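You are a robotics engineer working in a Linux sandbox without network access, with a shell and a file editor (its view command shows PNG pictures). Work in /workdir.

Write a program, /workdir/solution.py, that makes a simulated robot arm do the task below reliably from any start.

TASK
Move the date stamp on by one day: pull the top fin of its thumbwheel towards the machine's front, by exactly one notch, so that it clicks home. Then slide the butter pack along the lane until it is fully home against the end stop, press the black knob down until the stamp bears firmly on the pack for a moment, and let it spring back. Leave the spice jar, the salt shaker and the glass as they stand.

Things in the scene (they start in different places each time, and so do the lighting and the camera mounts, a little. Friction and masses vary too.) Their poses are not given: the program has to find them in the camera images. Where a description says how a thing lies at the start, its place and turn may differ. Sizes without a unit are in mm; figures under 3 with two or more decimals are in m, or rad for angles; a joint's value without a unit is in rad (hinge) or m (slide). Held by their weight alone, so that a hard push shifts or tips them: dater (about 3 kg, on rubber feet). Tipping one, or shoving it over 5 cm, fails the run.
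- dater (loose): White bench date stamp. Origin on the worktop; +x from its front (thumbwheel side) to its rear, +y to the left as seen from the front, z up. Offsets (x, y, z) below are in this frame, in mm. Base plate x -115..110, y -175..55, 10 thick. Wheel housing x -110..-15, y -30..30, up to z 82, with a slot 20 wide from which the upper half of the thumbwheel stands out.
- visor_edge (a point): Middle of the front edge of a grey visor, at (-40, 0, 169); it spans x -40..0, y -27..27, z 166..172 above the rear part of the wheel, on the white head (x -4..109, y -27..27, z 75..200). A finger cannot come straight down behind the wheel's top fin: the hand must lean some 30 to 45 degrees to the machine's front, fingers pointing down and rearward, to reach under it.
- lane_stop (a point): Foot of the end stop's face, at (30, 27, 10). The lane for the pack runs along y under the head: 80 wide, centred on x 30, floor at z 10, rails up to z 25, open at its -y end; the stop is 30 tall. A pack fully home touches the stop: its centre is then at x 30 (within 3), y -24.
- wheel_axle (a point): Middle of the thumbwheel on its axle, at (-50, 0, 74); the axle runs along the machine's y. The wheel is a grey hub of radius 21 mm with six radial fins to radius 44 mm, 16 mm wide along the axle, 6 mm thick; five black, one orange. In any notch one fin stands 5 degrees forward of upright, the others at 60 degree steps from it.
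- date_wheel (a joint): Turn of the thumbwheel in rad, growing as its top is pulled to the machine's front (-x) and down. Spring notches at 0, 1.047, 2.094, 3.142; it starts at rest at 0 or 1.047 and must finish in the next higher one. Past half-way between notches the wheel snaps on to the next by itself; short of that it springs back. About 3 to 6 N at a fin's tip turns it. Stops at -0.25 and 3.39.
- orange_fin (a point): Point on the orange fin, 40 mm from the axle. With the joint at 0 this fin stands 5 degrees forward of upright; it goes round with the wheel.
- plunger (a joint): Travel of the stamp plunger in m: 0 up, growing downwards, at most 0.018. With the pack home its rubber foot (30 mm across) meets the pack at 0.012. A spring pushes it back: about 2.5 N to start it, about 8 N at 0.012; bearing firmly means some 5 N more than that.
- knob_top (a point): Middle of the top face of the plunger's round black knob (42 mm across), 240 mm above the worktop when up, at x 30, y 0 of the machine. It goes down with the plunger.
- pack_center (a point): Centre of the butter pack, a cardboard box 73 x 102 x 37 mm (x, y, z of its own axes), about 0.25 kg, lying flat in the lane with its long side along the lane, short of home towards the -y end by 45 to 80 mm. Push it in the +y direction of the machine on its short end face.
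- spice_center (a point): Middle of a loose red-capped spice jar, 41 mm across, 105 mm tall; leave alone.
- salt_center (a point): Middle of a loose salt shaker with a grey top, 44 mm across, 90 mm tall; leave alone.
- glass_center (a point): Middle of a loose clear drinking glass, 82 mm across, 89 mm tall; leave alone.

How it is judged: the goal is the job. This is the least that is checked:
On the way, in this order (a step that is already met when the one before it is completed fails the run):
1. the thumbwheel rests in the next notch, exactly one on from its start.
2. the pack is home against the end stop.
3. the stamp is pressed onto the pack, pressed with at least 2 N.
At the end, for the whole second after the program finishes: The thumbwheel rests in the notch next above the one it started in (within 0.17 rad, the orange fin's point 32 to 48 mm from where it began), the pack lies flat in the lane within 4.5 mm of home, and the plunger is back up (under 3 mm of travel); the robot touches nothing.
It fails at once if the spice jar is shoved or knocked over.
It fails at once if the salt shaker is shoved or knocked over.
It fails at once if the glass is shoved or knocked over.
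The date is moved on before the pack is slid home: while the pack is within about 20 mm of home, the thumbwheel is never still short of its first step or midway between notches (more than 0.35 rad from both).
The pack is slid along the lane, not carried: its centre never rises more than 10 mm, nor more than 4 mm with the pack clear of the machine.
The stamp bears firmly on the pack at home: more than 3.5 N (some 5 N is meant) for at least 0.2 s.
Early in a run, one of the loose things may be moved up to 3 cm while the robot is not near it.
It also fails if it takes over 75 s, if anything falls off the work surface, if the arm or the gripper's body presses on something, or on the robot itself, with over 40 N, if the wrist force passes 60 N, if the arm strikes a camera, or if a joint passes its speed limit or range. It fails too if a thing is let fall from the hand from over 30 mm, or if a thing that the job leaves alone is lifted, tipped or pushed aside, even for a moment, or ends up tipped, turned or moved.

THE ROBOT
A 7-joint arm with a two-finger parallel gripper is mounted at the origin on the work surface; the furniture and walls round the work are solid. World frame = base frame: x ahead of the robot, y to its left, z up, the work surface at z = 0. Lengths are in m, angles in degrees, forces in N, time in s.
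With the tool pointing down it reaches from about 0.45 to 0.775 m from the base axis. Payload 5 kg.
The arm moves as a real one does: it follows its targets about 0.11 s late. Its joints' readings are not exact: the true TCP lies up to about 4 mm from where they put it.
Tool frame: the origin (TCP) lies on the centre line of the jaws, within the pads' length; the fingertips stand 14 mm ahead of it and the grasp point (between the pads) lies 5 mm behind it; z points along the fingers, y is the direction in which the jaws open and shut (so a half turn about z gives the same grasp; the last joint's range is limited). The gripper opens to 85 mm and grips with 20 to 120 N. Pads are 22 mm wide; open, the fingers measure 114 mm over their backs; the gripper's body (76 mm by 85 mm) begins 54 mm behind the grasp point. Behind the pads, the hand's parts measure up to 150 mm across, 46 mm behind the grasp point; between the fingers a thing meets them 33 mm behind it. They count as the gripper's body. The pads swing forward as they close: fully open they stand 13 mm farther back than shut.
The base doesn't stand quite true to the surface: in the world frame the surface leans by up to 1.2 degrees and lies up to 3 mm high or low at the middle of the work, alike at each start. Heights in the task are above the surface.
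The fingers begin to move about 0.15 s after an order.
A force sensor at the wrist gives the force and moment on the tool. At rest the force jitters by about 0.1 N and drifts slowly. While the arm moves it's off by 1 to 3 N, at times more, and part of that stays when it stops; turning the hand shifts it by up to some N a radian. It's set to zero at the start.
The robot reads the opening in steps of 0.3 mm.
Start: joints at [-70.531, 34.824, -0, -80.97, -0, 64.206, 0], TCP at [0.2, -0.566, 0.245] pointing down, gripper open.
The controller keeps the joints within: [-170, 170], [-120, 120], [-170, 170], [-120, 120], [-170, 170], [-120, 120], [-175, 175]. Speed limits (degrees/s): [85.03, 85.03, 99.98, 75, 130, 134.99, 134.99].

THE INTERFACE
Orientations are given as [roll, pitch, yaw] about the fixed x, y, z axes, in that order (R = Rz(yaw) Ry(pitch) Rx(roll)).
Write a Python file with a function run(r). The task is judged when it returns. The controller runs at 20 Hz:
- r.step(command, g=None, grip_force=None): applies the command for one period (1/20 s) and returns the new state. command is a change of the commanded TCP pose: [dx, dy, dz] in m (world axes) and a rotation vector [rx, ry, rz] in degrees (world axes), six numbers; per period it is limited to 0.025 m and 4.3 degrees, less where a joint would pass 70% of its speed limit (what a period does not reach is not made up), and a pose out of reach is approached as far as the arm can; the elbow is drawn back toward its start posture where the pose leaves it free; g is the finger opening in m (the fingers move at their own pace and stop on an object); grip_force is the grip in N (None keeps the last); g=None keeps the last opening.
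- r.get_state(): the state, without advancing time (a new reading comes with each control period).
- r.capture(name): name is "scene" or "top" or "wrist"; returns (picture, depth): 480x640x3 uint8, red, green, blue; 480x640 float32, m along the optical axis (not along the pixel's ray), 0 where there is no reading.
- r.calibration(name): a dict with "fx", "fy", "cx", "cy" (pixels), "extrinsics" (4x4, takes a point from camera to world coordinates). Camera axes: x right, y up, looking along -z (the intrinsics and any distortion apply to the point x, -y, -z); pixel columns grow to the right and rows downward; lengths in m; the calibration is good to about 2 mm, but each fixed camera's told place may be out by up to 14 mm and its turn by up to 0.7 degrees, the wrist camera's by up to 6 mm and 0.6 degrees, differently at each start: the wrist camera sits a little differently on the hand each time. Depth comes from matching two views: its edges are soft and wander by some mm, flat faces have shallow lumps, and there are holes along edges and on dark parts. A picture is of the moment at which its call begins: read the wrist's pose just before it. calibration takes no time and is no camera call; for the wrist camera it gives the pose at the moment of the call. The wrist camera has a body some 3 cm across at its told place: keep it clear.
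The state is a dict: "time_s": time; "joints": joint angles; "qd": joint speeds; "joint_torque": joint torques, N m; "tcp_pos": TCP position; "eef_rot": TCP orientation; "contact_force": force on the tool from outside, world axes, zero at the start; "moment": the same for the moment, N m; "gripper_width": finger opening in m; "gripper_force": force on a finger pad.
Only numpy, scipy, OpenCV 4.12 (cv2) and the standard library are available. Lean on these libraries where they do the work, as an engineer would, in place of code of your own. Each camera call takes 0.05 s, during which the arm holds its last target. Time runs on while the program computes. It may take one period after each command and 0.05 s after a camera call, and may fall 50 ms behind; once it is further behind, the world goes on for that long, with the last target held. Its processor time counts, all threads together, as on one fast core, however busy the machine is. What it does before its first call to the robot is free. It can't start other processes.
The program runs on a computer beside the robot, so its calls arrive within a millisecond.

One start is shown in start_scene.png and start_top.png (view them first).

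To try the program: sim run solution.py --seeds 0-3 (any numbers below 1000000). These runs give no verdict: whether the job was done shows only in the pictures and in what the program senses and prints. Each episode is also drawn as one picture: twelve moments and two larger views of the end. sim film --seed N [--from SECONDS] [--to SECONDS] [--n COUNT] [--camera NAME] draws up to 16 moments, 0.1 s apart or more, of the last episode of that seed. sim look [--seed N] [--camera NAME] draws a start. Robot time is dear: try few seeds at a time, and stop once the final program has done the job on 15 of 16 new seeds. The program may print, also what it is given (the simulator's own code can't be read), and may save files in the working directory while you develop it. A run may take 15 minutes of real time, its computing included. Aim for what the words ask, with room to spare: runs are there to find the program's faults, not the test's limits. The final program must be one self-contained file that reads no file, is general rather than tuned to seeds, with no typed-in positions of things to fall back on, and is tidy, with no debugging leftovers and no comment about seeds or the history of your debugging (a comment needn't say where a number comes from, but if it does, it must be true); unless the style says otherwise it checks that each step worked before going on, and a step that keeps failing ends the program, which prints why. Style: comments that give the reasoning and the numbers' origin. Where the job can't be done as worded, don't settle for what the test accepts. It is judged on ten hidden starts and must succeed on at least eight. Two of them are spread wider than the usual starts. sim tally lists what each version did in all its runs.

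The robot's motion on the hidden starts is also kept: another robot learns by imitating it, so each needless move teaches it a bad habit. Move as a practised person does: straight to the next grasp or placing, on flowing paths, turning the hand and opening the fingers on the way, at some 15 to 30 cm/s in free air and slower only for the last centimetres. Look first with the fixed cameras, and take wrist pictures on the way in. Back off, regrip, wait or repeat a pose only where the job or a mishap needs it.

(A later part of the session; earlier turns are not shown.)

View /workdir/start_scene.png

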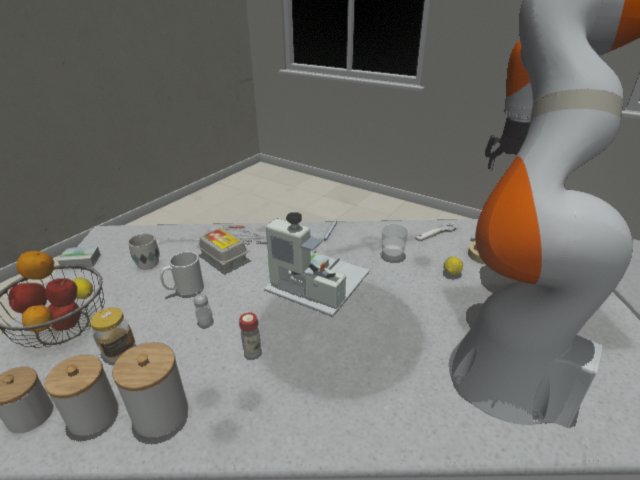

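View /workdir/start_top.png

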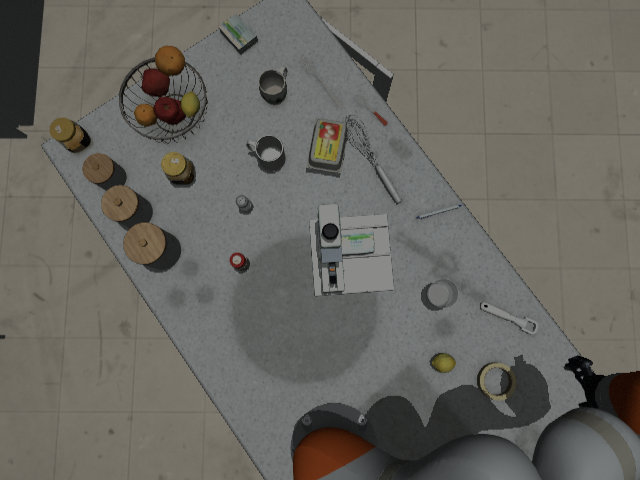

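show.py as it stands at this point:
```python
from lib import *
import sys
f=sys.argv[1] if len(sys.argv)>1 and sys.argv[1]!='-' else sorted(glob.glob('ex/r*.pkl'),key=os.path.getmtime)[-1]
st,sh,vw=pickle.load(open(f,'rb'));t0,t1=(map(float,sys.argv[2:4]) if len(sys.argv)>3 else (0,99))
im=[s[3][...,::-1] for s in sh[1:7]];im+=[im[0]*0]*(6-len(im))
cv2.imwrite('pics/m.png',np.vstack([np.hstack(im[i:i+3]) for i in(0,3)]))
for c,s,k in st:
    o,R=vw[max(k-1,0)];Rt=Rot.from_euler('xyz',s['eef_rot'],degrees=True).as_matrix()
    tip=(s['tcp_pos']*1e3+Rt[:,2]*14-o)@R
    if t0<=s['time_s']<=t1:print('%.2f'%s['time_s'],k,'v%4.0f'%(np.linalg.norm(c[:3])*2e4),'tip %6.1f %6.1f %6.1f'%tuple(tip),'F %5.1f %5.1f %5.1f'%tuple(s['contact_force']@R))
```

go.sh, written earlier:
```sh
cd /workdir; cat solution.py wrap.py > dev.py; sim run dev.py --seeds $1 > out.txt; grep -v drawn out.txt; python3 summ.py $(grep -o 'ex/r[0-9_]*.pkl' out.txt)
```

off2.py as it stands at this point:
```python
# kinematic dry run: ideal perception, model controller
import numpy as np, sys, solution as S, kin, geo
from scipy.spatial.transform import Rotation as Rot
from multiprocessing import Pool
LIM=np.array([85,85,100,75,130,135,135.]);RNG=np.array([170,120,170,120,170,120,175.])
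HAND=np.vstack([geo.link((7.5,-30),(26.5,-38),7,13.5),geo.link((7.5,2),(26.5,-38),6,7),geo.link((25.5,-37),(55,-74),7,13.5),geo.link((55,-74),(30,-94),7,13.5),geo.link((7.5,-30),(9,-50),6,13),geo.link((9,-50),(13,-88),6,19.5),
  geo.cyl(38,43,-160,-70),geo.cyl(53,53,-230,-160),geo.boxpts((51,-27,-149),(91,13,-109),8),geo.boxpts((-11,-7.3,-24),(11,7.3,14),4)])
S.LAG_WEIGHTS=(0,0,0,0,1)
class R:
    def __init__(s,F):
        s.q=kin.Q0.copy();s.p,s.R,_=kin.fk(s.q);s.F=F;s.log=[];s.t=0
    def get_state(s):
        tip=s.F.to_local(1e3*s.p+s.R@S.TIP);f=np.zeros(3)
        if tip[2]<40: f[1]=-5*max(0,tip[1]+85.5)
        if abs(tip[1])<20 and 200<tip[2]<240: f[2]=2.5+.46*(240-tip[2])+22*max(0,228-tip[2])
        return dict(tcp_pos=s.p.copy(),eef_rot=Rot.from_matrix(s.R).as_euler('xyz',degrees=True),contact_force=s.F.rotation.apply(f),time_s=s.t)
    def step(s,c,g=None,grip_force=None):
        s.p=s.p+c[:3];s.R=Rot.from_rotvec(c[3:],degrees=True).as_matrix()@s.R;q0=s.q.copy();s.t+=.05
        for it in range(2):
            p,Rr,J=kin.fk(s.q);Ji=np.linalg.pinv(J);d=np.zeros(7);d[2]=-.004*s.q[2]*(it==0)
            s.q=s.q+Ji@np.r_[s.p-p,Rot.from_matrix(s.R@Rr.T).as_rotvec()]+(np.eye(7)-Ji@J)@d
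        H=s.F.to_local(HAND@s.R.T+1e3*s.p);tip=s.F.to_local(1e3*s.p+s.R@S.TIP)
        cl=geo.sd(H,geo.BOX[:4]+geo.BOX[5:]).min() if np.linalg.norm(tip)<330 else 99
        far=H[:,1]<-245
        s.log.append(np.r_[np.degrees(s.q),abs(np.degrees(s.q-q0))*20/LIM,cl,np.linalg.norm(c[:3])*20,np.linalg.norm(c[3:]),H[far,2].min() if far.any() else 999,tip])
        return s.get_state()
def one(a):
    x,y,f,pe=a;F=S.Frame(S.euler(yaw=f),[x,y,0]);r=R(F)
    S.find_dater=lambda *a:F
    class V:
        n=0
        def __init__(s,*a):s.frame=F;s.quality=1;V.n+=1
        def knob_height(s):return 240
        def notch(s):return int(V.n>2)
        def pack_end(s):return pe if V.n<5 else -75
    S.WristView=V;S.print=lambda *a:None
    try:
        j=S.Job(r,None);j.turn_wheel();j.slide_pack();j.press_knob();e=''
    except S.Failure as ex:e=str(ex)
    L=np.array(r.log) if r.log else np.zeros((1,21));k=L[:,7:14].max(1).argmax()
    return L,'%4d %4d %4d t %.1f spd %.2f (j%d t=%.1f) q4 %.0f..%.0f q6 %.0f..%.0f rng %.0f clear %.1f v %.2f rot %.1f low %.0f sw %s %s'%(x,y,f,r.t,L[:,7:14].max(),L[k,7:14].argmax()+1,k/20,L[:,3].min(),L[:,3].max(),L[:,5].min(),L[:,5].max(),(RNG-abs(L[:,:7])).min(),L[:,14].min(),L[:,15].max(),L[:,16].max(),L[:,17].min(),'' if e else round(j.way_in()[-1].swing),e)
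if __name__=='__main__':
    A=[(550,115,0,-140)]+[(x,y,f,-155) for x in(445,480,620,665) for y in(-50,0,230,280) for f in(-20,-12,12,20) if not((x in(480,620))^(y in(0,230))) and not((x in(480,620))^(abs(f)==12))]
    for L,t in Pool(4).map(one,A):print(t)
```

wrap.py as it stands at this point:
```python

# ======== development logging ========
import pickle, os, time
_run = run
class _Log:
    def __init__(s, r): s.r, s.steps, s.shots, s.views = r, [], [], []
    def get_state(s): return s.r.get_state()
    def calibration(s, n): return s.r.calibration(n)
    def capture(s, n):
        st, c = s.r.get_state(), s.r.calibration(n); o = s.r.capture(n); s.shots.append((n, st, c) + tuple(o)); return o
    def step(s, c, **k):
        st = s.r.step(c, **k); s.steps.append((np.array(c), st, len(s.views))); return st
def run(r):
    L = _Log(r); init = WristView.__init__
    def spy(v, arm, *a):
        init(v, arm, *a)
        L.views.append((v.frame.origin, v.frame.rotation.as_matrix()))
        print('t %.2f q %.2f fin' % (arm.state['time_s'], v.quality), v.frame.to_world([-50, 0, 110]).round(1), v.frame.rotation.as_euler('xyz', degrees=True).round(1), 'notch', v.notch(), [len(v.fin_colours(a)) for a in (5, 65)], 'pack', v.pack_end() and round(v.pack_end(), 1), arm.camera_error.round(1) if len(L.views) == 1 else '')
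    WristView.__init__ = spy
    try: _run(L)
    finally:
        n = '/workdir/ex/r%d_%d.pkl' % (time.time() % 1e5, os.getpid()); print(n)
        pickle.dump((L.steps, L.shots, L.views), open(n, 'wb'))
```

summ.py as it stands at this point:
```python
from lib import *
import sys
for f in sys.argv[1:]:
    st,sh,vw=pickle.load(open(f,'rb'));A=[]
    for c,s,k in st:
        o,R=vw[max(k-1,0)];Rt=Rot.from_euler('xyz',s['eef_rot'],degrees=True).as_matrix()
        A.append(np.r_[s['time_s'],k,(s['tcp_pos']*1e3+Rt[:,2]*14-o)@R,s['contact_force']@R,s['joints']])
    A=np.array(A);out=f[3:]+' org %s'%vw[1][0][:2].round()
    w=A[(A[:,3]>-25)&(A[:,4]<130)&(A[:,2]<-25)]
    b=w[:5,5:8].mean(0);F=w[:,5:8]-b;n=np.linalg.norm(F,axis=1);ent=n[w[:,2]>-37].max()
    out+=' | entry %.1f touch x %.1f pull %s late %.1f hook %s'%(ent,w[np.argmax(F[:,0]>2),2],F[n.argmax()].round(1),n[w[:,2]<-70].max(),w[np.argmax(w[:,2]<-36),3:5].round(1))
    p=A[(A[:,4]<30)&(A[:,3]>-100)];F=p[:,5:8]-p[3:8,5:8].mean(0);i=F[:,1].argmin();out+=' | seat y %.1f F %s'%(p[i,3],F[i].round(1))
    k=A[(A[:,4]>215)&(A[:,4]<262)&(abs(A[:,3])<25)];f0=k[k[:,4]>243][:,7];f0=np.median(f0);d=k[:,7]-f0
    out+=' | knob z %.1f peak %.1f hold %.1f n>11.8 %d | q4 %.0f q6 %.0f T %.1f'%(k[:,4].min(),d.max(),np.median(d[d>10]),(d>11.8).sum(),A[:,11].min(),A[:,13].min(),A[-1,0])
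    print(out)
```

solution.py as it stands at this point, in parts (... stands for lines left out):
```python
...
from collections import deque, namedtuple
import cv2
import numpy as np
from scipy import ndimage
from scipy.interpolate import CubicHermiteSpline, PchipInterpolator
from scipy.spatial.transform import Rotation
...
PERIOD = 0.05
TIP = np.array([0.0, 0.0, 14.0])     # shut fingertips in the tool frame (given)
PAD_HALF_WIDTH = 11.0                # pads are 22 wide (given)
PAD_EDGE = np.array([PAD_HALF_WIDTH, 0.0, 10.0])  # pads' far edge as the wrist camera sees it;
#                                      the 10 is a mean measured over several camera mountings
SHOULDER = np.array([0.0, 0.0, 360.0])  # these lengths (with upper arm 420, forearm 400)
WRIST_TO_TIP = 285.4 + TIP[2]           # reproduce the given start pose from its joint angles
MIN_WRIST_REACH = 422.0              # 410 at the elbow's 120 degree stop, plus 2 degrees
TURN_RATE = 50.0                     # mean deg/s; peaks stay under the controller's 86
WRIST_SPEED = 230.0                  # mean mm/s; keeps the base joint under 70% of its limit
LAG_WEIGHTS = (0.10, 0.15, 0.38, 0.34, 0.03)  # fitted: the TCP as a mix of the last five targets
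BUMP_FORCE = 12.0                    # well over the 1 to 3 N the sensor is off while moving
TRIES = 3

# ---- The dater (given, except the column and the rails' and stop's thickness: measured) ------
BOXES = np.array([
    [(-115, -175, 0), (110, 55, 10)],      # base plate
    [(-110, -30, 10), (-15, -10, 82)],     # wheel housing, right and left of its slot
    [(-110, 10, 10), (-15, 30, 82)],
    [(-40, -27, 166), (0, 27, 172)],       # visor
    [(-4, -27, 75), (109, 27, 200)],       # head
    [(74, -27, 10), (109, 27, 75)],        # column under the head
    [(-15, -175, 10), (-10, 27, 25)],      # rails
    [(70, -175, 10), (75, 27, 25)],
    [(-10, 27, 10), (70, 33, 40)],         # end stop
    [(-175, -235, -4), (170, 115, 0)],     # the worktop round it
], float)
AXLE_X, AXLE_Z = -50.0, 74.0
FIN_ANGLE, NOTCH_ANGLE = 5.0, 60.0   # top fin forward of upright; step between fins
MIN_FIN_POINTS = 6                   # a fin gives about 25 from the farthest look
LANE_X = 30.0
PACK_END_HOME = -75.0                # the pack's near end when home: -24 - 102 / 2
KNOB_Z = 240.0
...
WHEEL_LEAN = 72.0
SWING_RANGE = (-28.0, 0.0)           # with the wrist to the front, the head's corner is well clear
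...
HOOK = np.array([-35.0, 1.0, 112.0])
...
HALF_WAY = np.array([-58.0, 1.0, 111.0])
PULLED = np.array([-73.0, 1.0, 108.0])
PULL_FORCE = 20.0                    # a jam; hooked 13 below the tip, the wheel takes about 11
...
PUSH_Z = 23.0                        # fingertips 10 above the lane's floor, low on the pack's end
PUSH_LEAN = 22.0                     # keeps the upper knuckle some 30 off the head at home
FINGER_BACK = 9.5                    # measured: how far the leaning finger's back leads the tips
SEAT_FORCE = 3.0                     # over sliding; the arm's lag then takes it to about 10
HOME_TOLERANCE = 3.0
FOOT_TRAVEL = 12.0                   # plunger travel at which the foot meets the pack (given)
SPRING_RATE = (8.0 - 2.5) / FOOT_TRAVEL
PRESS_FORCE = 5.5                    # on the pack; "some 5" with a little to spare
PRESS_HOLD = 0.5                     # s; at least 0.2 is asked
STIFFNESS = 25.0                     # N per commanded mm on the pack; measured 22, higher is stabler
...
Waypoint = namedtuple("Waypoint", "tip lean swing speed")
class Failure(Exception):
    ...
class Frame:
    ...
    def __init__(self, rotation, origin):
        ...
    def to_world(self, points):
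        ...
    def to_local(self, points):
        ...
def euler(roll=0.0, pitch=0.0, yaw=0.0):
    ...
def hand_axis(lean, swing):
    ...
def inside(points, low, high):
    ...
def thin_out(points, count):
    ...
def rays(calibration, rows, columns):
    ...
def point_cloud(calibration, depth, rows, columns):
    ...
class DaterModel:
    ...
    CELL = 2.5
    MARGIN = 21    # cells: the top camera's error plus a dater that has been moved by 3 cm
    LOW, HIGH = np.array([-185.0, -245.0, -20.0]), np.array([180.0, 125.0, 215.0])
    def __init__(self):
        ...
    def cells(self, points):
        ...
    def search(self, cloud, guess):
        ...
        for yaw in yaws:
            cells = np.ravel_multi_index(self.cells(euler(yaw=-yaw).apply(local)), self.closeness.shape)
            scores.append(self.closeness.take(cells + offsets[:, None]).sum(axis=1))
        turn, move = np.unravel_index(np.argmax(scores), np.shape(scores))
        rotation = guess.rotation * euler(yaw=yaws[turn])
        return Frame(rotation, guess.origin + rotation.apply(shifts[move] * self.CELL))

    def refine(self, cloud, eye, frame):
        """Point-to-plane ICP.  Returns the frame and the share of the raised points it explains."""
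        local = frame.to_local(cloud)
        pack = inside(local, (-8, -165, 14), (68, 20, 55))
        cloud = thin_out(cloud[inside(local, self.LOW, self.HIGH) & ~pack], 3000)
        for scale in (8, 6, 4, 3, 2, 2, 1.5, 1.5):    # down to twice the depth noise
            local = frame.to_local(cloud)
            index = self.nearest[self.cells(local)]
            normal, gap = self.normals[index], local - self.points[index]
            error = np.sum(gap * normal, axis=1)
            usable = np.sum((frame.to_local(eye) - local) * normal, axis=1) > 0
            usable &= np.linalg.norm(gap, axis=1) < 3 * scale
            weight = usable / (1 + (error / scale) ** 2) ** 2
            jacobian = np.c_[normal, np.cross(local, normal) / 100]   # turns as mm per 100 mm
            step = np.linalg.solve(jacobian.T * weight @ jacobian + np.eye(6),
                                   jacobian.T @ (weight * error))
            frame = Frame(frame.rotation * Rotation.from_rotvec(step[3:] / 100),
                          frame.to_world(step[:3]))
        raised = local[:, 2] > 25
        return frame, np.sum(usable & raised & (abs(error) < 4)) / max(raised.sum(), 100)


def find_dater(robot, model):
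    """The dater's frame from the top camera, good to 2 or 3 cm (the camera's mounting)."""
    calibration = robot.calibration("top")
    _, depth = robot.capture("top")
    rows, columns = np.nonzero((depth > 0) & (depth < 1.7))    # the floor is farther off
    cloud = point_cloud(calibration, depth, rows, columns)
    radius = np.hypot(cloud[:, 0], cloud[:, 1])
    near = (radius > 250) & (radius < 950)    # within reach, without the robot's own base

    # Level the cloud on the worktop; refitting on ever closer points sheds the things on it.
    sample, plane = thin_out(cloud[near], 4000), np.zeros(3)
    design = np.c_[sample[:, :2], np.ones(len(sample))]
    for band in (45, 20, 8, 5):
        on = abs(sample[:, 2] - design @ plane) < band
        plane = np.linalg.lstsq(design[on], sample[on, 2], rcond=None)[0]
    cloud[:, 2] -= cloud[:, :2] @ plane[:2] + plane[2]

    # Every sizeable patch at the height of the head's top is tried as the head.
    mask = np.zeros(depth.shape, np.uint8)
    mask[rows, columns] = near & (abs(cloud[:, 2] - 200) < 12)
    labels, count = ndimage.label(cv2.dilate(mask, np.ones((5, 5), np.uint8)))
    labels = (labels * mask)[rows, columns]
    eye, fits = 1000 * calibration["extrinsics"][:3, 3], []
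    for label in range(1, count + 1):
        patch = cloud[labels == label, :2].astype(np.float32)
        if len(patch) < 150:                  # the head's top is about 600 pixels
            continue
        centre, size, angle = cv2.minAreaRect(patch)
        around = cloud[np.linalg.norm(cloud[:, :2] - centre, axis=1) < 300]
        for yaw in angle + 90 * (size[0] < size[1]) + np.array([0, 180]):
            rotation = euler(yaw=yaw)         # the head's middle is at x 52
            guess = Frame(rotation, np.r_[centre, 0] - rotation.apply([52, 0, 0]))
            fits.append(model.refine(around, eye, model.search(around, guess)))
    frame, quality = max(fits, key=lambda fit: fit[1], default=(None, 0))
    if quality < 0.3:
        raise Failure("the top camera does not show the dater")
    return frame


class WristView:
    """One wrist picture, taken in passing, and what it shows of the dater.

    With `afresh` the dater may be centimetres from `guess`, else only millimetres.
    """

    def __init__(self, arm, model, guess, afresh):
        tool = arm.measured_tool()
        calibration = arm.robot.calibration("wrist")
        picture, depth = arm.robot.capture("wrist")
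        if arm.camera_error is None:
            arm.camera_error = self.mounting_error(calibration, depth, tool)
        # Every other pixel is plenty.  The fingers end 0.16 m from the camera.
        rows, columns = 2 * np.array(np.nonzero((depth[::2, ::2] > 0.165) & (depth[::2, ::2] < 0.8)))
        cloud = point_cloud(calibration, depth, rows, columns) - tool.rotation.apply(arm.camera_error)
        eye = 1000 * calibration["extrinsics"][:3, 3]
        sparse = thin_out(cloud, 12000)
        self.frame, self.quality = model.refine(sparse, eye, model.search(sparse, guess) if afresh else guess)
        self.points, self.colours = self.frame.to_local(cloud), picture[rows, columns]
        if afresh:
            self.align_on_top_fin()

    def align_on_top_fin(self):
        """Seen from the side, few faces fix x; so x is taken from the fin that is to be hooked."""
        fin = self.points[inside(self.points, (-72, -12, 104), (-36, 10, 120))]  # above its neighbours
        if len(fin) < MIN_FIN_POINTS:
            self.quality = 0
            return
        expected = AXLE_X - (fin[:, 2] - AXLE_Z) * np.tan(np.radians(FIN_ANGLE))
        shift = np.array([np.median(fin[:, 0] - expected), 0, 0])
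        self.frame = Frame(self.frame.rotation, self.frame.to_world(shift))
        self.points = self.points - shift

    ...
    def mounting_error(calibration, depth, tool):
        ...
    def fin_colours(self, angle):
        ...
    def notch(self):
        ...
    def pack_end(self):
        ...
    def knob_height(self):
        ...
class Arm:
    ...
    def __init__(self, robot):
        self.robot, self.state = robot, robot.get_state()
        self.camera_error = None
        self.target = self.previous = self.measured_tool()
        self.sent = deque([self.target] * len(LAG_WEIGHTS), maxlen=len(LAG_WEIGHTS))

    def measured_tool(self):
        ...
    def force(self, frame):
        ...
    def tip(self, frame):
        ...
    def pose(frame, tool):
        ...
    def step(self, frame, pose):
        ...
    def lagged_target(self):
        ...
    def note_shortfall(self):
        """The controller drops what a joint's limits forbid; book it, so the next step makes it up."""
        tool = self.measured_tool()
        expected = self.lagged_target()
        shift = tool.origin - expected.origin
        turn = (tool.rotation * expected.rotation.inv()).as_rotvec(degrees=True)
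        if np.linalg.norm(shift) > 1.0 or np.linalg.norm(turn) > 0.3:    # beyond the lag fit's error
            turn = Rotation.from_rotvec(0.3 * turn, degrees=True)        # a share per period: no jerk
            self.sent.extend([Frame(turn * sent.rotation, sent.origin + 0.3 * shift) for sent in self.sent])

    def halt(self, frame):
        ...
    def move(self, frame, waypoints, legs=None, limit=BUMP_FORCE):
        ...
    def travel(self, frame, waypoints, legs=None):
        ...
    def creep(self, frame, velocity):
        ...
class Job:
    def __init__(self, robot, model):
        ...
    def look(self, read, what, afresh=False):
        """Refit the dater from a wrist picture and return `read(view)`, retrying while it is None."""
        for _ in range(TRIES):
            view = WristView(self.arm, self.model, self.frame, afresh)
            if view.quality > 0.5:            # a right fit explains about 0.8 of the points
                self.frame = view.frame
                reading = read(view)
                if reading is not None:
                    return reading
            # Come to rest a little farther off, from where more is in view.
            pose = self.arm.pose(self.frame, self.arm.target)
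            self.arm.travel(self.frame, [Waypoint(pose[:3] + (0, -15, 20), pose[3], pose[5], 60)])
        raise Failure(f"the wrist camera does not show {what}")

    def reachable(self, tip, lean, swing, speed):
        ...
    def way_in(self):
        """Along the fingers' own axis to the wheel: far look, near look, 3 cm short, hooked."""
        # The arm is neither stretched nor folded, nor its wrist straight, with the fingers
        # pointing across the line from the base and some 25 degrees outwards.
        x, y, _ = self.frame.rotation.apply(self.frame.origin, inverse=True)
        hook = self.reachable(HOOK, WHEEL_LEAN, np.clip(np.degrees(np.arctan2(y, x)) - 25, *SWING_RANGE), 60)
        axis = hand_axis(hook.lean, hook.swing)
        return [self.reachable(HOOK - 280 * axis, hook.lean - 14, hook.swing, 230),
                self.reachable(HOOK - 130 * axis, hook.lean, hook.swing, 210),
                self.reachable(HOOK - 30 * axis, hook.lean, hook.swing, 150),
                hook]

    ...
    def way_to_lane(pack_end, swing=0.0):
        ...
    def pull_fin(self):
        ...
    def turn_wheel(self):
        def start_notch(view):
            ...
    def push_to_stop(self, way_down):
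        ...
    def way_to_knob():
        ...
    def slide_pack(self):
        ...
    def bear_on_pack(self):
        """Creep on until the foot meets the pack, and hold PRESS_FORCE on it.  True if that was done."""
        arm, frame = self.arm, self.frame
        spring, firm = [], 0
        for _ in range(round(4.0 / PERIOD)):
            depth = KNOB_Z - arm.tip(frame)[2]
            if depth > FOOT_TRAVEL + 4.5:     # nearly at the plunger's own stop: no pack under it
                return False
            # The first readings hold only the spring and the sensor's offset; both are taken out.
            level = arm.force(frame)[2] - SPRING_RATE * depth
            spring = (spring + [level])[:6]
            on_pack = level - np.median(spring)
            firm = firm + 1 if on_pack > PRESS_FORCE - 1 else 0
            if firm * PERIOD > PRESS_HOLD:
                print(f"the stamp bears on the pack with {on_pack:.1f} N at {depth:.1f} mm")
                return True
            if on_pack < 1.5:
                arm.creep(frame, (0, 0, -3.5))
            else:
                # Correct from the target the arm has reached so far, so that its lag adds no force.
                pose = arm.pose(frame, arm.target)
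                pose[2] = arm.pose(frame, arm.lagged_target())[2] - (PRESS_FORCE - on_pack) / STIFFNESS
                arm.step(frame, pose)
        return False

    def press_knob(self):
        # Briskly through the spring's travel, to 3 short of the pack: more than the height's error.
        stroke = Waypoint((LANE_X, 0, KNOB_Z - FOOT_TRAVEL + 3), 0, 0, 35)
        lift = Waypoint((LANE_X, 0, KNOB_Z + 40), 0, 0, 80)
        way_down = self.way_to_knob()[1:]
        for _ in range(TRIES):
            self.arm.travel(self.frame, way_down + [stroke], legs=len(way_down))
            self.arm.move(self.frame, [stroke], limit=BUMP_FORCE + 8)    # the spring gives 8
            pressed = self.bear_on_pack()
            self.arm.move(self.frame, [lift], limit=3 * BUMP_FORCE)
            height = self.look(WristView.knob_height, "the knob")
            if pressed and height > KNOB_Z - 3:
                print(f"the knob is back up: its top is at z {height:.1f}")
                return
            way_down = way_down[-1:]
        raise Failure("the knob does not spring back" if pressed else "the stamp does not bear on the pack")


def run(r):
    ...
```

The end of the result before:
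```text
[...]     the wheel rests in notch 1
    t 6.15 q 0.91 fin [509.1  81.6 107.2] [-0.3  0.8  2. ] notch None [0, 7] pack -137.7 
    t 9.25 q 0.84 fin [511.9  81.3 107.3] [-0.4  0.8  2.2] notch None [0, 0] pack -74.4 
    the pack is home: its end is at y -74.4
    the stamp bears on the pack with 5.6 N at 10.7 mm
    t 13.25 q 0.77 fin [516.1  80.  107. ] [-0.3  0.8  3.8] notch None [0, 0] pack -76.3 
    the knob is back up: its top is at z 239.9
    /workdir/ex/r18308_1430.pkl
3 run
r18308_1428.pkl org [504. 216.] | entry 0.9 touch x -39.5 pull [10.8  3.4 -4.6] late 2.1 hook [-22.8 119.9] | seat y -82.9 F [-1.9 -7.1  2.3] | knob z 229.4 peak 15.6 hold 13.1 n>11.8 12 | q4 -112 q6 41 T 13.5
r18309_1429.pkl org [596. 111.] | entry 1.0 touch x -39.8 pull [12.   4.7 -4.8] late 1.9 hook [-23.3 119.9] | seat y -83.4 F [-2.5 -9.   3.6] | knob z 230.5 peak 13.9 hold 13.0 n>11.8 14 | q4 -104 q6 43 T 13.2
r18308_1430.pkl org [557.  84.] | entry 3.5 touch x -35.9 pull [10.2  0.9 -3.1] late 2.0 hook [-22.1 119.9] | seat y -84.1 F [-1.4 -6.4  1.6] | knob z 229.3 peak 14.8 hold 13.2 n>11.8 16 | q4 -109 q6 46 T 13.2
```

```bash
cd /workdir; python3 show.py ex/r18308_1430.pkl 3.6 5.2; echo; python3 show.py ex/r18309_1429.pkl 10.3 13.3
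```

View /workdir/pics/m.png

```text
3.60 2 v  85 tip  -45.4  -30.4  122.8 F  -0.9   0.4   0.5
3.65 2 v  85 tip  -44.0  -26.1  121.3 F  -0.2  -0.4   0.4
3.70 2 v  83 tip  -42.7  -22.1  119.9 F  -0.2  -0.0   0.3
3.75 2 v  79 tip  -41.3  -18.3  118.6 F  -0.7  -0.0   0.5
3.80 2 v  73 tip  -40.1  -14.6  117.3 F  -0.1   0.5   0.1
3.85 2 v  64 tip  -39.0  -11.0  116.1 F  -0.7  -0.2   0.2
3.90 2 v  54 tip  -37.9   -7.8  115.0 F  -0.3   0.2   0.4
3.95 2 v  41 tip  -37.0   -5.0  114.1 F  -0.3   0.2   0.3
4.00 2 v  26 tip  -36.2   -2.6  113.3 F  -0.3  -0.1   0.4
4.05 2 v   9 tip  -35.7   -0.8  112.7 F  -0.5   0.2   0.3
4.10 2 v  11 tip  -35.3    0.3  112.3 F  -0.3   0.2   0.4
4.15 2 v  29 tip  -35.4    0.9  112.1 F   0.2  -0.3   0.3
4.20 2 v  45 tip  -35.9    1.1  111.9 F   2.0  -2.3   1.4
4.25 2 v  57 tip  -37.3    1.3  111.8 F   3.2  -3.7   2.5
4.30 2 v  65 tip  -39.3    1.3  111.8 F   5.4  -3.6   2.7
4.35 2 v  69 tip  -42.0    1.2  111.6 F   7.2  -2.8   0.6
4.40 2 v  68 tip  -45.0    1.0  111.4 F   9.9  -0.3  -2.6
4.45 2 v  64 tip  -48.2    0.8  111.2 F   9.8   0.9  -2.8
4.50 2 v  56 tip  -51.6    0.8  111.1 F   7.9   0.3  -2.1
4.55 2 v  58 tip  -54.7    0.7  111.0 F   5.3  -0.3  -0.7
4.60 2 v  66 tip  -57.8    0.8  110.8 F   2.8  -0.8   0.3
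4.65 2 v  67 tip  -61.0    0.9  110.5 F   0.6  -0.4   0.7
4.70 2 v  58 tip  -64.3    0.9  109.9 F  -0.4   0.0   0.8
4.75 2 v  41 tip  -67.4    1.0  109.3 F  -0.8  -0.0   0.2
4.80 2 v  16 tip  -69.9    0.9  108.7 F  -1.4  -0.2  -0.6
4.85 2 v  31 tip  -71.7    0.9  108.4 F  -1.3   0.8  -0.5
4.90 2 v  77 tip  -72.8    0.3  108.2 F  -1.3   1.5  -0.4
4.95 2 v 108 tip  -73.3   -1.6  108.7 F  -1.6   1.6  -0.4
5.00 2 v 123 tip  -73.4   -5.2  109.7 F  -0.8   0.8  -0.3
5.05 2 v 119 tip  -73.3  -10.1  111.0 F  -0.5  -0.1  -0.2
5.10 2 v 128 tip  -73.1  -15.6  112.5 F  -0.8  -0.7  -0.4
5.15 2 v 152 tip  -72.9  -21.5  114.2 F  -0.6   0.1  -0.8
5.20 2 v 165 tip  -72.7  -27.9  116.1 F  -1.4  -0.2  -1.3

10.30 5 v 173 tip   27.9  -82.6  224.5 F   0.7  -0.1  -0.1
10.35 5 v 159 tip   28.4  -78.9  232.8 F   0.1   0.2   0.6
10.40 5 v 143 tip   28.8  -75.2  240.3 F  -0.6   0.4   0.6
10.45 5 v 126 tip   29.1  -71.2  246.9 F  -0.2   0.6   1.0
10.50 5 v 108 tip   29.4  -67.3  252.6 F  -0.3   0.7   1.5
10.55 5 v  92 tip   29.7  -63.4  257.2 F   0.2   1.1   0.7
10.60 5 v  80 tip   29.9  -59.4  260.5 F  -0.1   1.0   1.2
10.65 5 v  93 tip   30.0  -55.5  262.6 F   0.5   0.9   0.5
10.70 5 v 118 tip   30.0  -51.4  263.4 F   0.1   1.1   0.9
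10.75 5 v 136 tip   30.1  -46.7  263.2 F   0.2   0.2   0.5
10.80 5 v 146 tip   30.1  -41.0  262.4 F  -0.4  -0.5   0.8
10.85 5 v 148 tip   30.1  -34.7  261.1 F  -0.3  -0.3   0.7
10.90 5 v 141 tip   30.1  -27.9  259.4 F  -0.2   0.4   1.4
10.95 5 v 127 tip   30.0  -21.1  257.5 F   0.1   0.7   0.5
11.00 5 v 105 tip   30.0  -14.7  255.3 F  -0.1   1.4  -0.0
11.05 5 v  76 tip   30.0   -9.1  253.1 F  -0.3   2.2   0.9
11.10 5 v  44 tip   29.9   -4.7  250.8 F  -1.0   2.2   0.0
11.15 5 v  45 tip   29.9   -1.7  248.8 F  -0.5   2.0  -0.0
11.20 5 v  46 tip   29.9   -0.2  246.8 F  -0.1   1.4   0.6
11.25 5 v  47 tip   29.9    0.8  244.7 F  -0.5   0.9   0.1
11.30 5 v  47 tip   29.9    1.3  242.5 F  -0.4   0.9   0.4
11.35 5 v  44 tip   30.0    1.4  240.3 F  -1.0  -0.5   3.3
11.40 5 v  39 tip   30.0    1.3  238.1 F  -0.9   0.9   4.8
11.45 5 v  31 tip   30.0    1.2  236.0 F  -0.9   3.3   5.6
11.50 5 v  21 tip   30.1    1.0  234.2 F  -1.0   4.9   5.7
11.55 5 v   8 tip   30.0    0.9  232.8 F  -0.7   6.7   6.6
11.60 5 v   3 tip   30.0    0.8  231.9 F  -0.9   7.8   6.7
11.65 5 v   3 tip   30.0    0.8  231.5 F  -1.1   8.3   7.2
11.70 5 v   3 tip   30.0    0.8  231.3 F  -1.3   8.8   7.4
11.75 5 v   3 tip   30.0    0.8  231.0 F  -1.2   8.9   7.6
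11.80 5 v   3 tip   30.0    0.9  230.8 F  -1.5   8.9   7.7
11.85 5 v   3 tip   30.0    0.8  230.7 F  -1.2   8.7   7.9
11.90 5 v   3 tip   30.1    0.9  230.5 F  -1.8   8.7  11.6
11.95 5 v   6 tip   30.1    0.9  230.5 F  -2.3   8.5  13.9
12.00 5 v   1 tip   30.1    0.9  230.6 F  -2.2   8.5  11.9
12.05 5 v   2 tip   30.1    0.9  230.5 F  -2.2   8.5  11.8
12.10 5 v   1 tip   30.1    0.8  230.5 F  -2.2   8.5  12.9
12.15 5 v   0 tip   30.1    0.9  230.5 F  -2.3   8.6  13.0
12.20 5 v   0 tip   30.1    0.9  230.6 F  -2.4   8.5  12.8
12.25 5 v   0 tip   30.1    0.9  230.5 F  -2.3   8.5  12.8
12.30 5 v   0 tip   30.1    0.9  230.5 F  -2.4   8.5  13.0
12.35 5 v   0 tip   30.1    0.8  230.5 F  -2.3   8.5  13.1
12.40 5 v   0 tip   30.1    0.9  230.5 F  -2.3   8.4  13.1
12.45 5 v   0 tip   30.1    0.9  230.5 F  -2.4   8.5  13.0
12.50 5 v   0 tip   30.1    0.9  230.5 F  -2.4   8.4  13.1
12.55 5 v   0 tip   30.1    0.8  230.5 F  -2.4   8.4  13.1
12.60 5 v   0 tip   30.1    0.9  230.5 F  -2.4   8.4  13.2
12.65 5 v  17 tip   30.1    0.8  230.5 F  -2.3   8.4  12.3
12.70 5 v  44 tip   30.0    0.8  230.7 F  -1.3   8.5   7.0
12.75 5 v  72 tip   30.0    0.6  231.8 F  -0.1   7.0   6.3
12.80 5 v  91 tip   30.0    0.5  234.1 F  -0.2   7.2   5.0
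12.85 5 v 104 tip   30.0    0.3  237.5 F  -0.3   6.2   3.8
12.90 5 v 113 tip   30.0    0.1  241.8 F  -0.5   3.0   1.5
12.95 5 v 115 tip   29.9   -0.1  246.8 F   0.2  -0.1  -0.3
13.00 5 v 113 tip   29.9   -0.2  252.2 F  -0.2   0.3  -0.3
13.05 5 v 104 tip   30.0   -0.2  257.8 F  -0.0   1.0   0.3
13.10 5 v  91 tip   30.0   -0.2  263.3 F   0.3   1.1   0.3
13.15 5 v  72 tip   30.0   -0.2  268.4 F   0.5   0.5   1.0
13.20 5 v  47 tip   30.0   -0.2  272.8 F   0.3   0.3   0.6
13.25 5 v  17 tip   30.0   -0.2  276.2 F  -0.2   1.3   1.3
```

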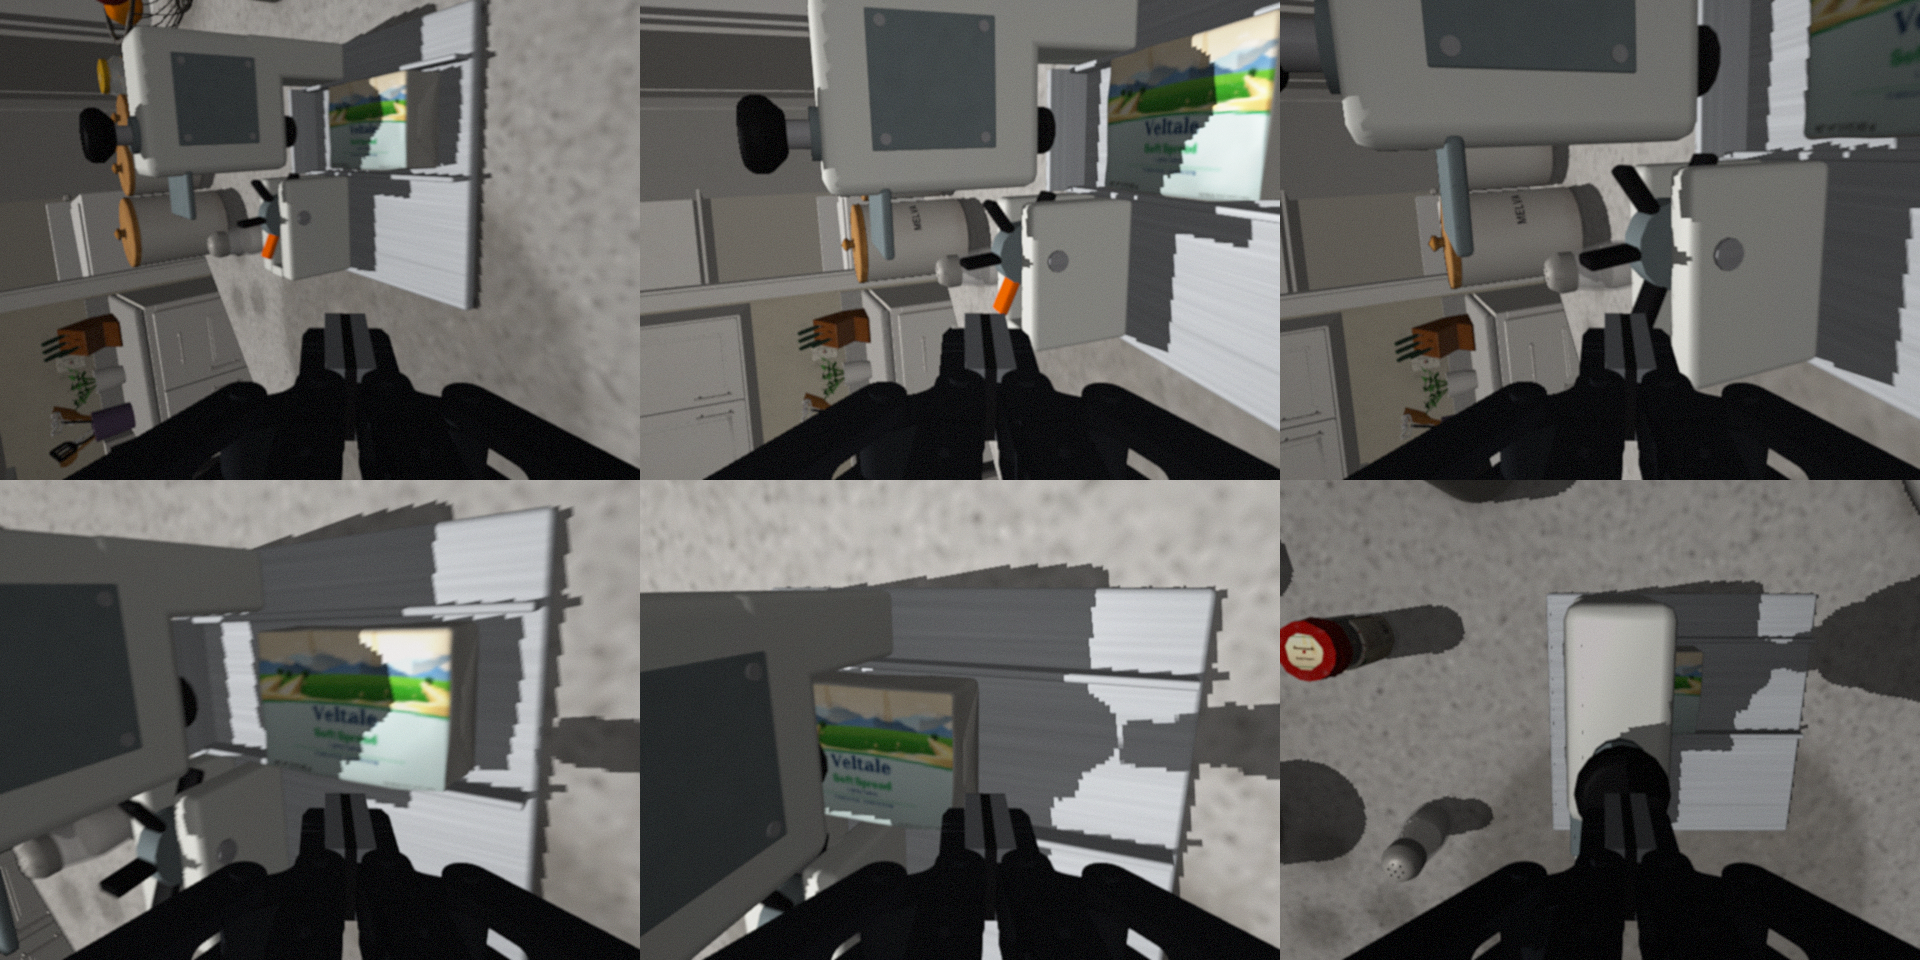

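```bash
cd /workdir; python3 - <<'E'
s=open('solution.py').read()
def rep(a,b):
    global s
    assert s.count(a)==1,(s.count(a),a); s=s.replace(a,b)
rep('''    def refine(self, cloud, eye, frame):
        """Point-to-plane ICP.  Returns the frame and the share of the raised points it explains."""
''','''    def refine(self, cloud, eye, frame, keep_x_and_yaw=False):
        """Point-to-plane ICP.  Returns the frame and the share of the raised points it explains."""
        damping = np.diag([1e9, 1, 1, 1, 1, 1e9] if keep_x_and_yaw else np.ones(6))
''')
rep("@ jacobian + np.eye(6),\n                                   jacobian.T","@ jacobian + damping, jacobian.T")
rep('''    With `afresh` the dater may be centimetres from `guess`, else only millimetres.
''','''    With `afresh` the dater is searched for and may be centimetres from `guess`.  Otherwise
    only the arm's own few mm of error are followed, and x and yaw are kept: from above, soft
    depth edges pull them off by more than that.
''')
rep('''        self.frame, self.quality = model.refine(sparse, eye, model.search(sparse, guess) if afresh else guess)
''','''        start = model.search(sparse, guess) if afresh else guess
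        self.frame, quality = model.refine(sparse, eye, start, keep_x_and_yaw=not afresh)
        self.trusted = quality > (0.6 if afresh else 0.35)   # right fits: 0.8 from the side, 0.6 from above
''')
rep("            self.quality = 0\n","            self.trusted = False\n")
rep("            if view.quality > 0.5:            # a right fit explains about 0.8 of the points\n","            if view.trusted:\n")
rep('''        expected = self.lagged_target()
        shift = tool.origin - expected.origin
        turn = (tool.rotation * expected.rotation.inv()).as_rotvec(degrees=True)
        if np.linalg.norm(shift) > 1.0 or np.linalg.norm(turn) > 0.3:    # beyond the lag fit's error
            turn = Rotation.from_rotvec(0.3 * turn, degrees=True)        # a share per period: no jerk
            self.sent.extend([Frame(turn * sent.rotation, sent.origin + 0.3 * shift) for sent in self.sent])
''','''        expected = self.lagged_target()
        shift = 0.3 * (tool.origin - expected.origin)     # a share per period, for no jerk
        turn = Rotation.from_rotvec(0.3 * (tool.rotation * expected.rotation.inv()).as_rotvec())
        self.sent.extend([Frame(turn * sent.rotation, sent.origin + shift) for sent in self.sent])
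''')
rep('''makes it up."""
        tool = self.measured_tool()
''','''makes it up."""
        joints, now = np.abs(self.state["joints"]), self.state["time_s"]
        if (np.any(np.abs(self.state["qd"]) > 0.64 * SPEED_LIMITS)    # it cuts at 0.7
                or np.any(joints > JOINT_LIMITS - 0.7) or joints[3] < 20):   # or the elbow is nearly straight
            self.limited_at = now
        if now - self.limited_at > 0.8:       # otherwise the lag model's own error would be booked
            return
        tool = self.measured_tool()
''')
rep("        self.camera_error = None\n","        self.camera_error, self.limited_at = None, -np.inf\n")
rep("TURN_RATE =","JOINT_LIMITS = np.array([170, 120, 170, 120, 170, 120, 175])   # given\nSPEED_LIMITS = np.array([85, 85, 100, 75, 130, 135, 135])\nTURN_RATE =")
rep('''        hook = self.reachable(HOOK, WHEEL_LEAN, np.clip(np.degrees(np.arctan2(y, x)) - 25, *SWING_RANGE), 60)
        axis = hand_axis(hook.lean, hook.swing)
        return [self.reachable(HOOK - 280 * axis, hook.lean - 14, hook.swing, 230),
                self.reachable(HOOK - 130 * axis, hook.lean, hook.swing, 210),
                self.reachable(HOOK - 30 * axis, hook.lean, hook.swing, 150),
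''','''        swing = np.clip(np.degrees(np.arctan2(y, x)) - 25, *SWING_RANGE)
        # Swung to the front, the pads cross the fin's near edge (9 before the tips) farther forward.
        hook = self.reachable(HOOK + (9 * np.tan(np.radians(-swing)), 0, 0), WHEEL_LEAN, swing, 60)
        axis = hand_axis(hook.lean, hook.swing)
        return [self.reachable(hook.tip - 280 * axis, hook.lean - 14, hook.swing, 230),
                self.reachable(hook.tip - 130 * axis, hook.lean, hook.swing, 210),
                self.reachable(hook.tip - 30 * axis, hook.lean, hook.swing, 150),
''')
rep('''to 3 short of the pack: more than the height's error.
        stroke = Waypoint((LANE_X, 0, KNOB_Z - FOOT_TRAVEL + 3)''','''to 4 short of the pack: heights err by up to 2.5.
        stroke = Waypoint((LANE_X, 0, KNOB_Z - FOOT_TRAVEL + 4)''')
rep("if depth > FOOT_TRAVEL + 4.5:     # nearly at the plunger's own stop: no pack under it","if depth > FOOT_TRAVEL + 3.5:     # nearing the plunger's own stop at 18: no pack there")
open('solution.py','w').write(s)
s=open('off2.py').read()
s=s.replace("s.quality=1","s.trusted=1").replace("time_s=s.t)","time_s=s.t,joints=np.degrees(s.q),qd=np.zeros(7))")
open('off2.py','w').write(s)
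s=open('wrap.py').read()
s=s.replace("v.quality)","L.q)").replace("    WristView.__init__ = spy","""    WristView.__init__ = spy
    ref = DaterModel.refine
    def spy2(*a, **k):
        o = ref(*a, **k); L.q = o[1]; return o
    DaterModel.refine = spy2
    fd = find_dater
    def spy3(*a):
        f = fd(*a); print('top', f.to_world([-50, 0, 110]).round(1), f.rotation.as_euler('xyz', degrees=True).round(1)); return f
    globals()['find_dater'] = spy3""")
open('wrap.py','w').write(s)
s=open('summ.py').read()
s=s.replace("ent=n[w[:,2]>-37].max()","ent=n[:np.argmax(w[:,3]>0)+1].max()").replace(" hook %s'","'").replace(",w[np.argmax(w[:,2]<-36),3:5].round(1))",")").replace("hold %.1f n","side %.1f hold %.1f n").replace("d.max(),np.median(d[d>10])","d.max(),np.linalg.norm(k[:,5:7]-k[3,5:7],axis=1).max(),np.median(d[d>10])")
open('summ.py','w').write(s)
E
OMP_NUM_THREADS=1 python3 off2.py | cut -c1-120; bash go.sh 4-7
```

```text
 550  115    0 t 13.3 spd 0.57 (j1 t=5.8) q4 -110..-79 q6 42..74 rng 10 clear 8.1 v 0.30 rot 3.0 low 132 sw -13 
 445  -50  -20 t 12.7 spd 0.53 (j1 t=5.4) q4 -118..-81 q6 31..79 rng 2 clear 7.4 v 0.28 rot 3.6 low 91 sw -10 
 445  -50   20 t 13.2 spd 0.40 (j7 t=0.6) q4 -104..-70 q6 48..97 rng 16 clear 7.3 v 0.23 rot 3.6 low 91 sw -28 
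 445  280  -20 t 14.1 spd 0.68 (j1 t=6.8) q4 -122..-81 q6 11..66 rng -2 clear 5.8 v 0.30 rot 3.0 low 91 sw 16 
 445  280   20 t 14.0 spd 0.60 (j1 t=6.3) q4 -115..-81 q6 39..74 rng 5 clear 7.4 v 0.31 rot 3.0 low 91 sw -13 
 480    0  -12 t 12.8 spd 0.55 (j1 t=5.2) q4 -118..-81 q6 35..76 rng 2 clear 7.4 v 0.30 rot 3.3 low 91 sw -13 
 480    0   12 t 13.1 spd 0.45 (j1 t=5.4) q4 -111..-81 q6 46..84 rng 9 clear 7.3 v 0.29 rot 3.5 low 91 sw -28 
 480  230  -12 t 13.7 spd 0.68 (j1 t=6.5) q4 -118..-81 q6 23..67 rng 2 clear 7.4 v 0.30 rot 3.0 low 91 sw 1 
 480  230   12 t 13.9 spd 0.59 (j1 t=6.2) q4 -114..-81 q6 38..74 rng 6 clear 7.4 v 0.30 rot 3.0 low 91 sw -11 
 620    0  -12 t 13.2 spd 0.53 (j1 t=5.5) q4 -102..-67 q6 47..74 rng 18 clear 7.4 v 0.30 rot 3.0 low 91 sw -13 
 620    0   12 t 13.4 spd 0.43 (j4 t=5.7) q4 -91..-55 q6 60..85 rng 29 clear 7.3 v 0.31 rot 3.2 low 91 sw -28 
 620  230  -12 t 14.0 spd 0.58 (j1 t=6.3) q4 -105..-57 q6 34..79 rng 15 clear 7.4 v 0.30 rot 2.9 low 91 sw 0 
 620  230   12 t 14.1 spd 0.49 (j4 t=6.5) q4 -95..-56 q6 46..79 rng 25 clear 7.4 v 0.30 rot 3.1 low 91 sw -17 
 665  -50  -20 t 13.1 spd 0.50 (j1 t=5.5) q4 -95..-54 q6 48..80 rng 25 clear 7.4 v 0.30 rot 2.9 low 91 sw -9 
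 665  -50   20 t 13.6 spd 0.86 (j4 t=1.7) q4 -81..-16 q6 64..111 rng 9 clear 7.3 v 0.31 rot 3.2 low 91 sw -28 
 665  280  -20 t 14.3 spd 0.70 (j1 t=6.6) q4 -107..-38 q6 19..87 rng 13 clear 7.4 v 0.30 rot 2.9 low 91 sw 0 
 665  280   20 t 14.6 spd 0.62 (j4 t=6.8) q4 -92..-35 q6 49..89 rng 28 clear 7.3 v 0.31 rot 3.0 low 91 sw -22 
seed 4: ran (14.45 s)
  peaks (forces smoothed over 0.04 s; joint_speed as a share of its limit): {'wrist_N': 14.62, 'joint_speed': 0.54}
  printed:
    top [549.5  63.5 110.1] [-0.1  0.2 -9.2]
    t 2.10 q 0.90 fin [556.2  61.9 105. ] [-0.6  0.3 -9.2] notch 1 [20, 48] pack -126.6 [0.4 1.  3.1]
    t 2.90 q 0.91 fin [556.9  61.3 105.2] [-0.7 -0.  -9.5] notch 1 [65, 97] pack -126.3 
    t 5.45 q 0.86 fin [557.   60.9 105.4] [-0.8  0.  -9.5] notch 2 [142, 92] pack None 
    the wheel rests in notch 2
    t 6.20 q 0.92 fin [557.6  59.2 105.6] [-0.6  0.5 -9.5] notch None [12, 2] pack -126.3 
    t 9.15 q 0.90 fin [557.7  58.9 105.8] [-0.6  0.6 -9.5] notch None [0, 0] pack -74.6 
    the pack is home: its end is at y -74.6
    the stamp bears on the pack with 5.4 N at 9.5 mm
    t 13.10 q 0.76 fin [557.8  58.7 105.8] [-0.5  0.7 -9.5] notch None [0, 0] pack -77.2 
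    the knob is back up: its top is at z 240.7
    /workdir/ex/r18384_1547.pkl
seed 5: ran (14.55 s)
  peaks (forces smoothed over 0.04 s; joint_speed as a share of its limit): {'wrist_N': 17.31, 'joint_speed': 0.64}
  printed:
    top [432.2  92.5 110.3] [ 0.1  0.2 -4.9]
    t 1.95 q 0.89 fin [431.3  93.2 106.2] [-0.6  0.7 -5.2] notch 0 [23, 39] pack -140.2 [3.4 2.5 1.8]
    t 2.70 q 0.92 fin [431.9  92.8 106.7] [-0.7  0.7 -5.2] notch 0 [73, 69] pack -139.2 
    t 5.25 q 0.84 fin [431.6  92.7 106.6] [-0.9  0.6 -5.2] notch 1 [163, 112] pack None 
    the wheel rests in notch 1
    t 6.05 q 0.89 fin [431.8  91.6 107.2] [-0.7  0.7 -5.2] notch None [178, 0] pack -140.1 
    t 9.20 q 0.87 fin [431.8  91.7 107.4] [-0.7  0.7 -5.2] notch None [0, 0] pack -74.7 
    the pack is home: its end is at y -74.7
    the stamp bears on the pack with 5.5 N at 10.4 mm
    t 13.20 q 0.76 fin [431.4  91.6 107.2] [-0.7  0.5 -5.2] notch None [0, 0] pack -75.5 
    the knob is back up: its top is at z 240.7
    /workdir/ex/r18384_1546.pkl
seed 6: ran (14.8 s)
  peaks (forces smoothed over 0.04 s; joint_speed as a share of its limit): {'wrist_N': 14.45, 'joint_speed': 0.5}
  printed:
    top [495.1   7.8 110.2] [ 0.1 -0.  -0.1]
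    t 1.75 q 0.91 fin [491.   15.6 106.9] [-0.5  0.4 -2.7] notch 1 [19, 42] pack -130.9 [-1.1  2.5 -4.7]
    t 2.55 q 0.89 fin [492.9  14.8 106.7] [-0.6  0.2 -2.7] notch 1 [56, 102] pack -131.0 
    t 5.15 q 0.88 fin [493.4  14.  106.8] [-0.3  0.5 -2.7] notch 2 [139, 29] pack None 
    the wheel rests in notch 2
    t 6.00 q 0.94 fin [493.7  12.8 107.9] [-0.4  0.7 -2.7] notch None [0, 6] pack -131.0 
    t 9.15 q 0.83 fin [493.9  12.8 108.2] [-0.5  0.8 -2.7] notch None [0, 0] pack -74.5 
    the pack is home: its end is at y -74.5
    the stamp bears on the pack with 5.5 N at 10.9 mm
    t 13.45 q 0.76 fin [493.8  12.6 107.8] [-0.4  0.7 -2.7] notch None [0, 0] pack -75.3 
    the knob is back up: its top is at z 240.8
    /workdir/ex/r18384_1549.pkl
seed 7: ran (15.4 s)
  peaks (forces smoothed over 0.04 s; joint_speed as a share of its limit): {'wrist_N': 14.18, 'joint_speed': 0.51}
  printed:
    top [538.5 204.1 110.4] [ 0.1  0.1 -5.1]
    t 2.65 q 0.86 fin [532.  203.4 103.2] [-0.8  0.4 -5.7] notch 0 [32, 44] pack -154.5 [-0.6 -0.9 -2.6]
    t 3.40 q 0.88 fin [534.3 203.5 103.9] [-0.8  0.2 -6. ] notch 0 [99, 83] pack None 
    t 5.90 q 0.71 fin [534.2 203.2 104.3] [-0.9  0.1 -6. ] notch 1 [220, 213] pack None 
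    the wheel rests in notch 1
    t 6.65 q 0.80 fin [534.9 201.9 104.6] [-0.8  0.6 -6. ] notch 1 [213, 98] pack -154.1 
    t 10.05 q 0.88 fin [535.2 201.7 105.2] [-0.8  0.7 -6.1] notch None [0, 0] pack -74.6 
    the pack is home: its end is at y -74.6
    the stamp bears on the pack with 5.5 N at 9.8 mm
    t 14.05 q 0.64 fin [535.4 201.5 106. ] [-0.7  0.8 -6.1] notch None [0, 0] pack -77.0 
    the knob is back up: its top is at z 240.5
    /workdir/ex/r18385_1548.pkl
4 run
r18384_1547.pkl org [606.  52.] | entry 0.8 touch x -39.7 pull [10.9  4.7 -2.9] late 2.1 | seat y -84.1 F [-2.2 -8.   2.8] | knob z 230.4 peak 13.4 side 5.7 hold 13.1 n>11.8 13 | q4 -104 q6 46 T 13.1
r18384_1546.pkl org [480.  87.] | entry 0.9 touch x -40.0 pull [10.9  4.2 -1. ] late 2.0 | seat y -83.4 F [-1.1 -9.1  3.1] | knob z 229.5 peak 17.9 side 4.5 hold 13.4 n>11.8 12 | q4 -118 q6 34 T 13.2
r18384_1549.pkl org [542.  11.] | entry 1.0 touch x -35.0 pull [10.4  2.7 -2.4] late 1.5 | seat y -83.4 F [-2.  -8.2  2.2] | knob z 229.1 peak 14.1 side 5.4 hold 13.3 n>11.8 14 | q4 -112 q6 44 T 13.4
r18385_1548.pkl org [584. 197.] | entry 0.8 touch x -39.7 pull [11.   2.9 -3.4] late 2.2 | seat y -83.4 F [ -2.3 -10.    4.4] | knob z 230.2 peak 13.0 side 4.6 hold 12.6 n>11.8 13 | q4 -104 q6 39 T 14.1
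```

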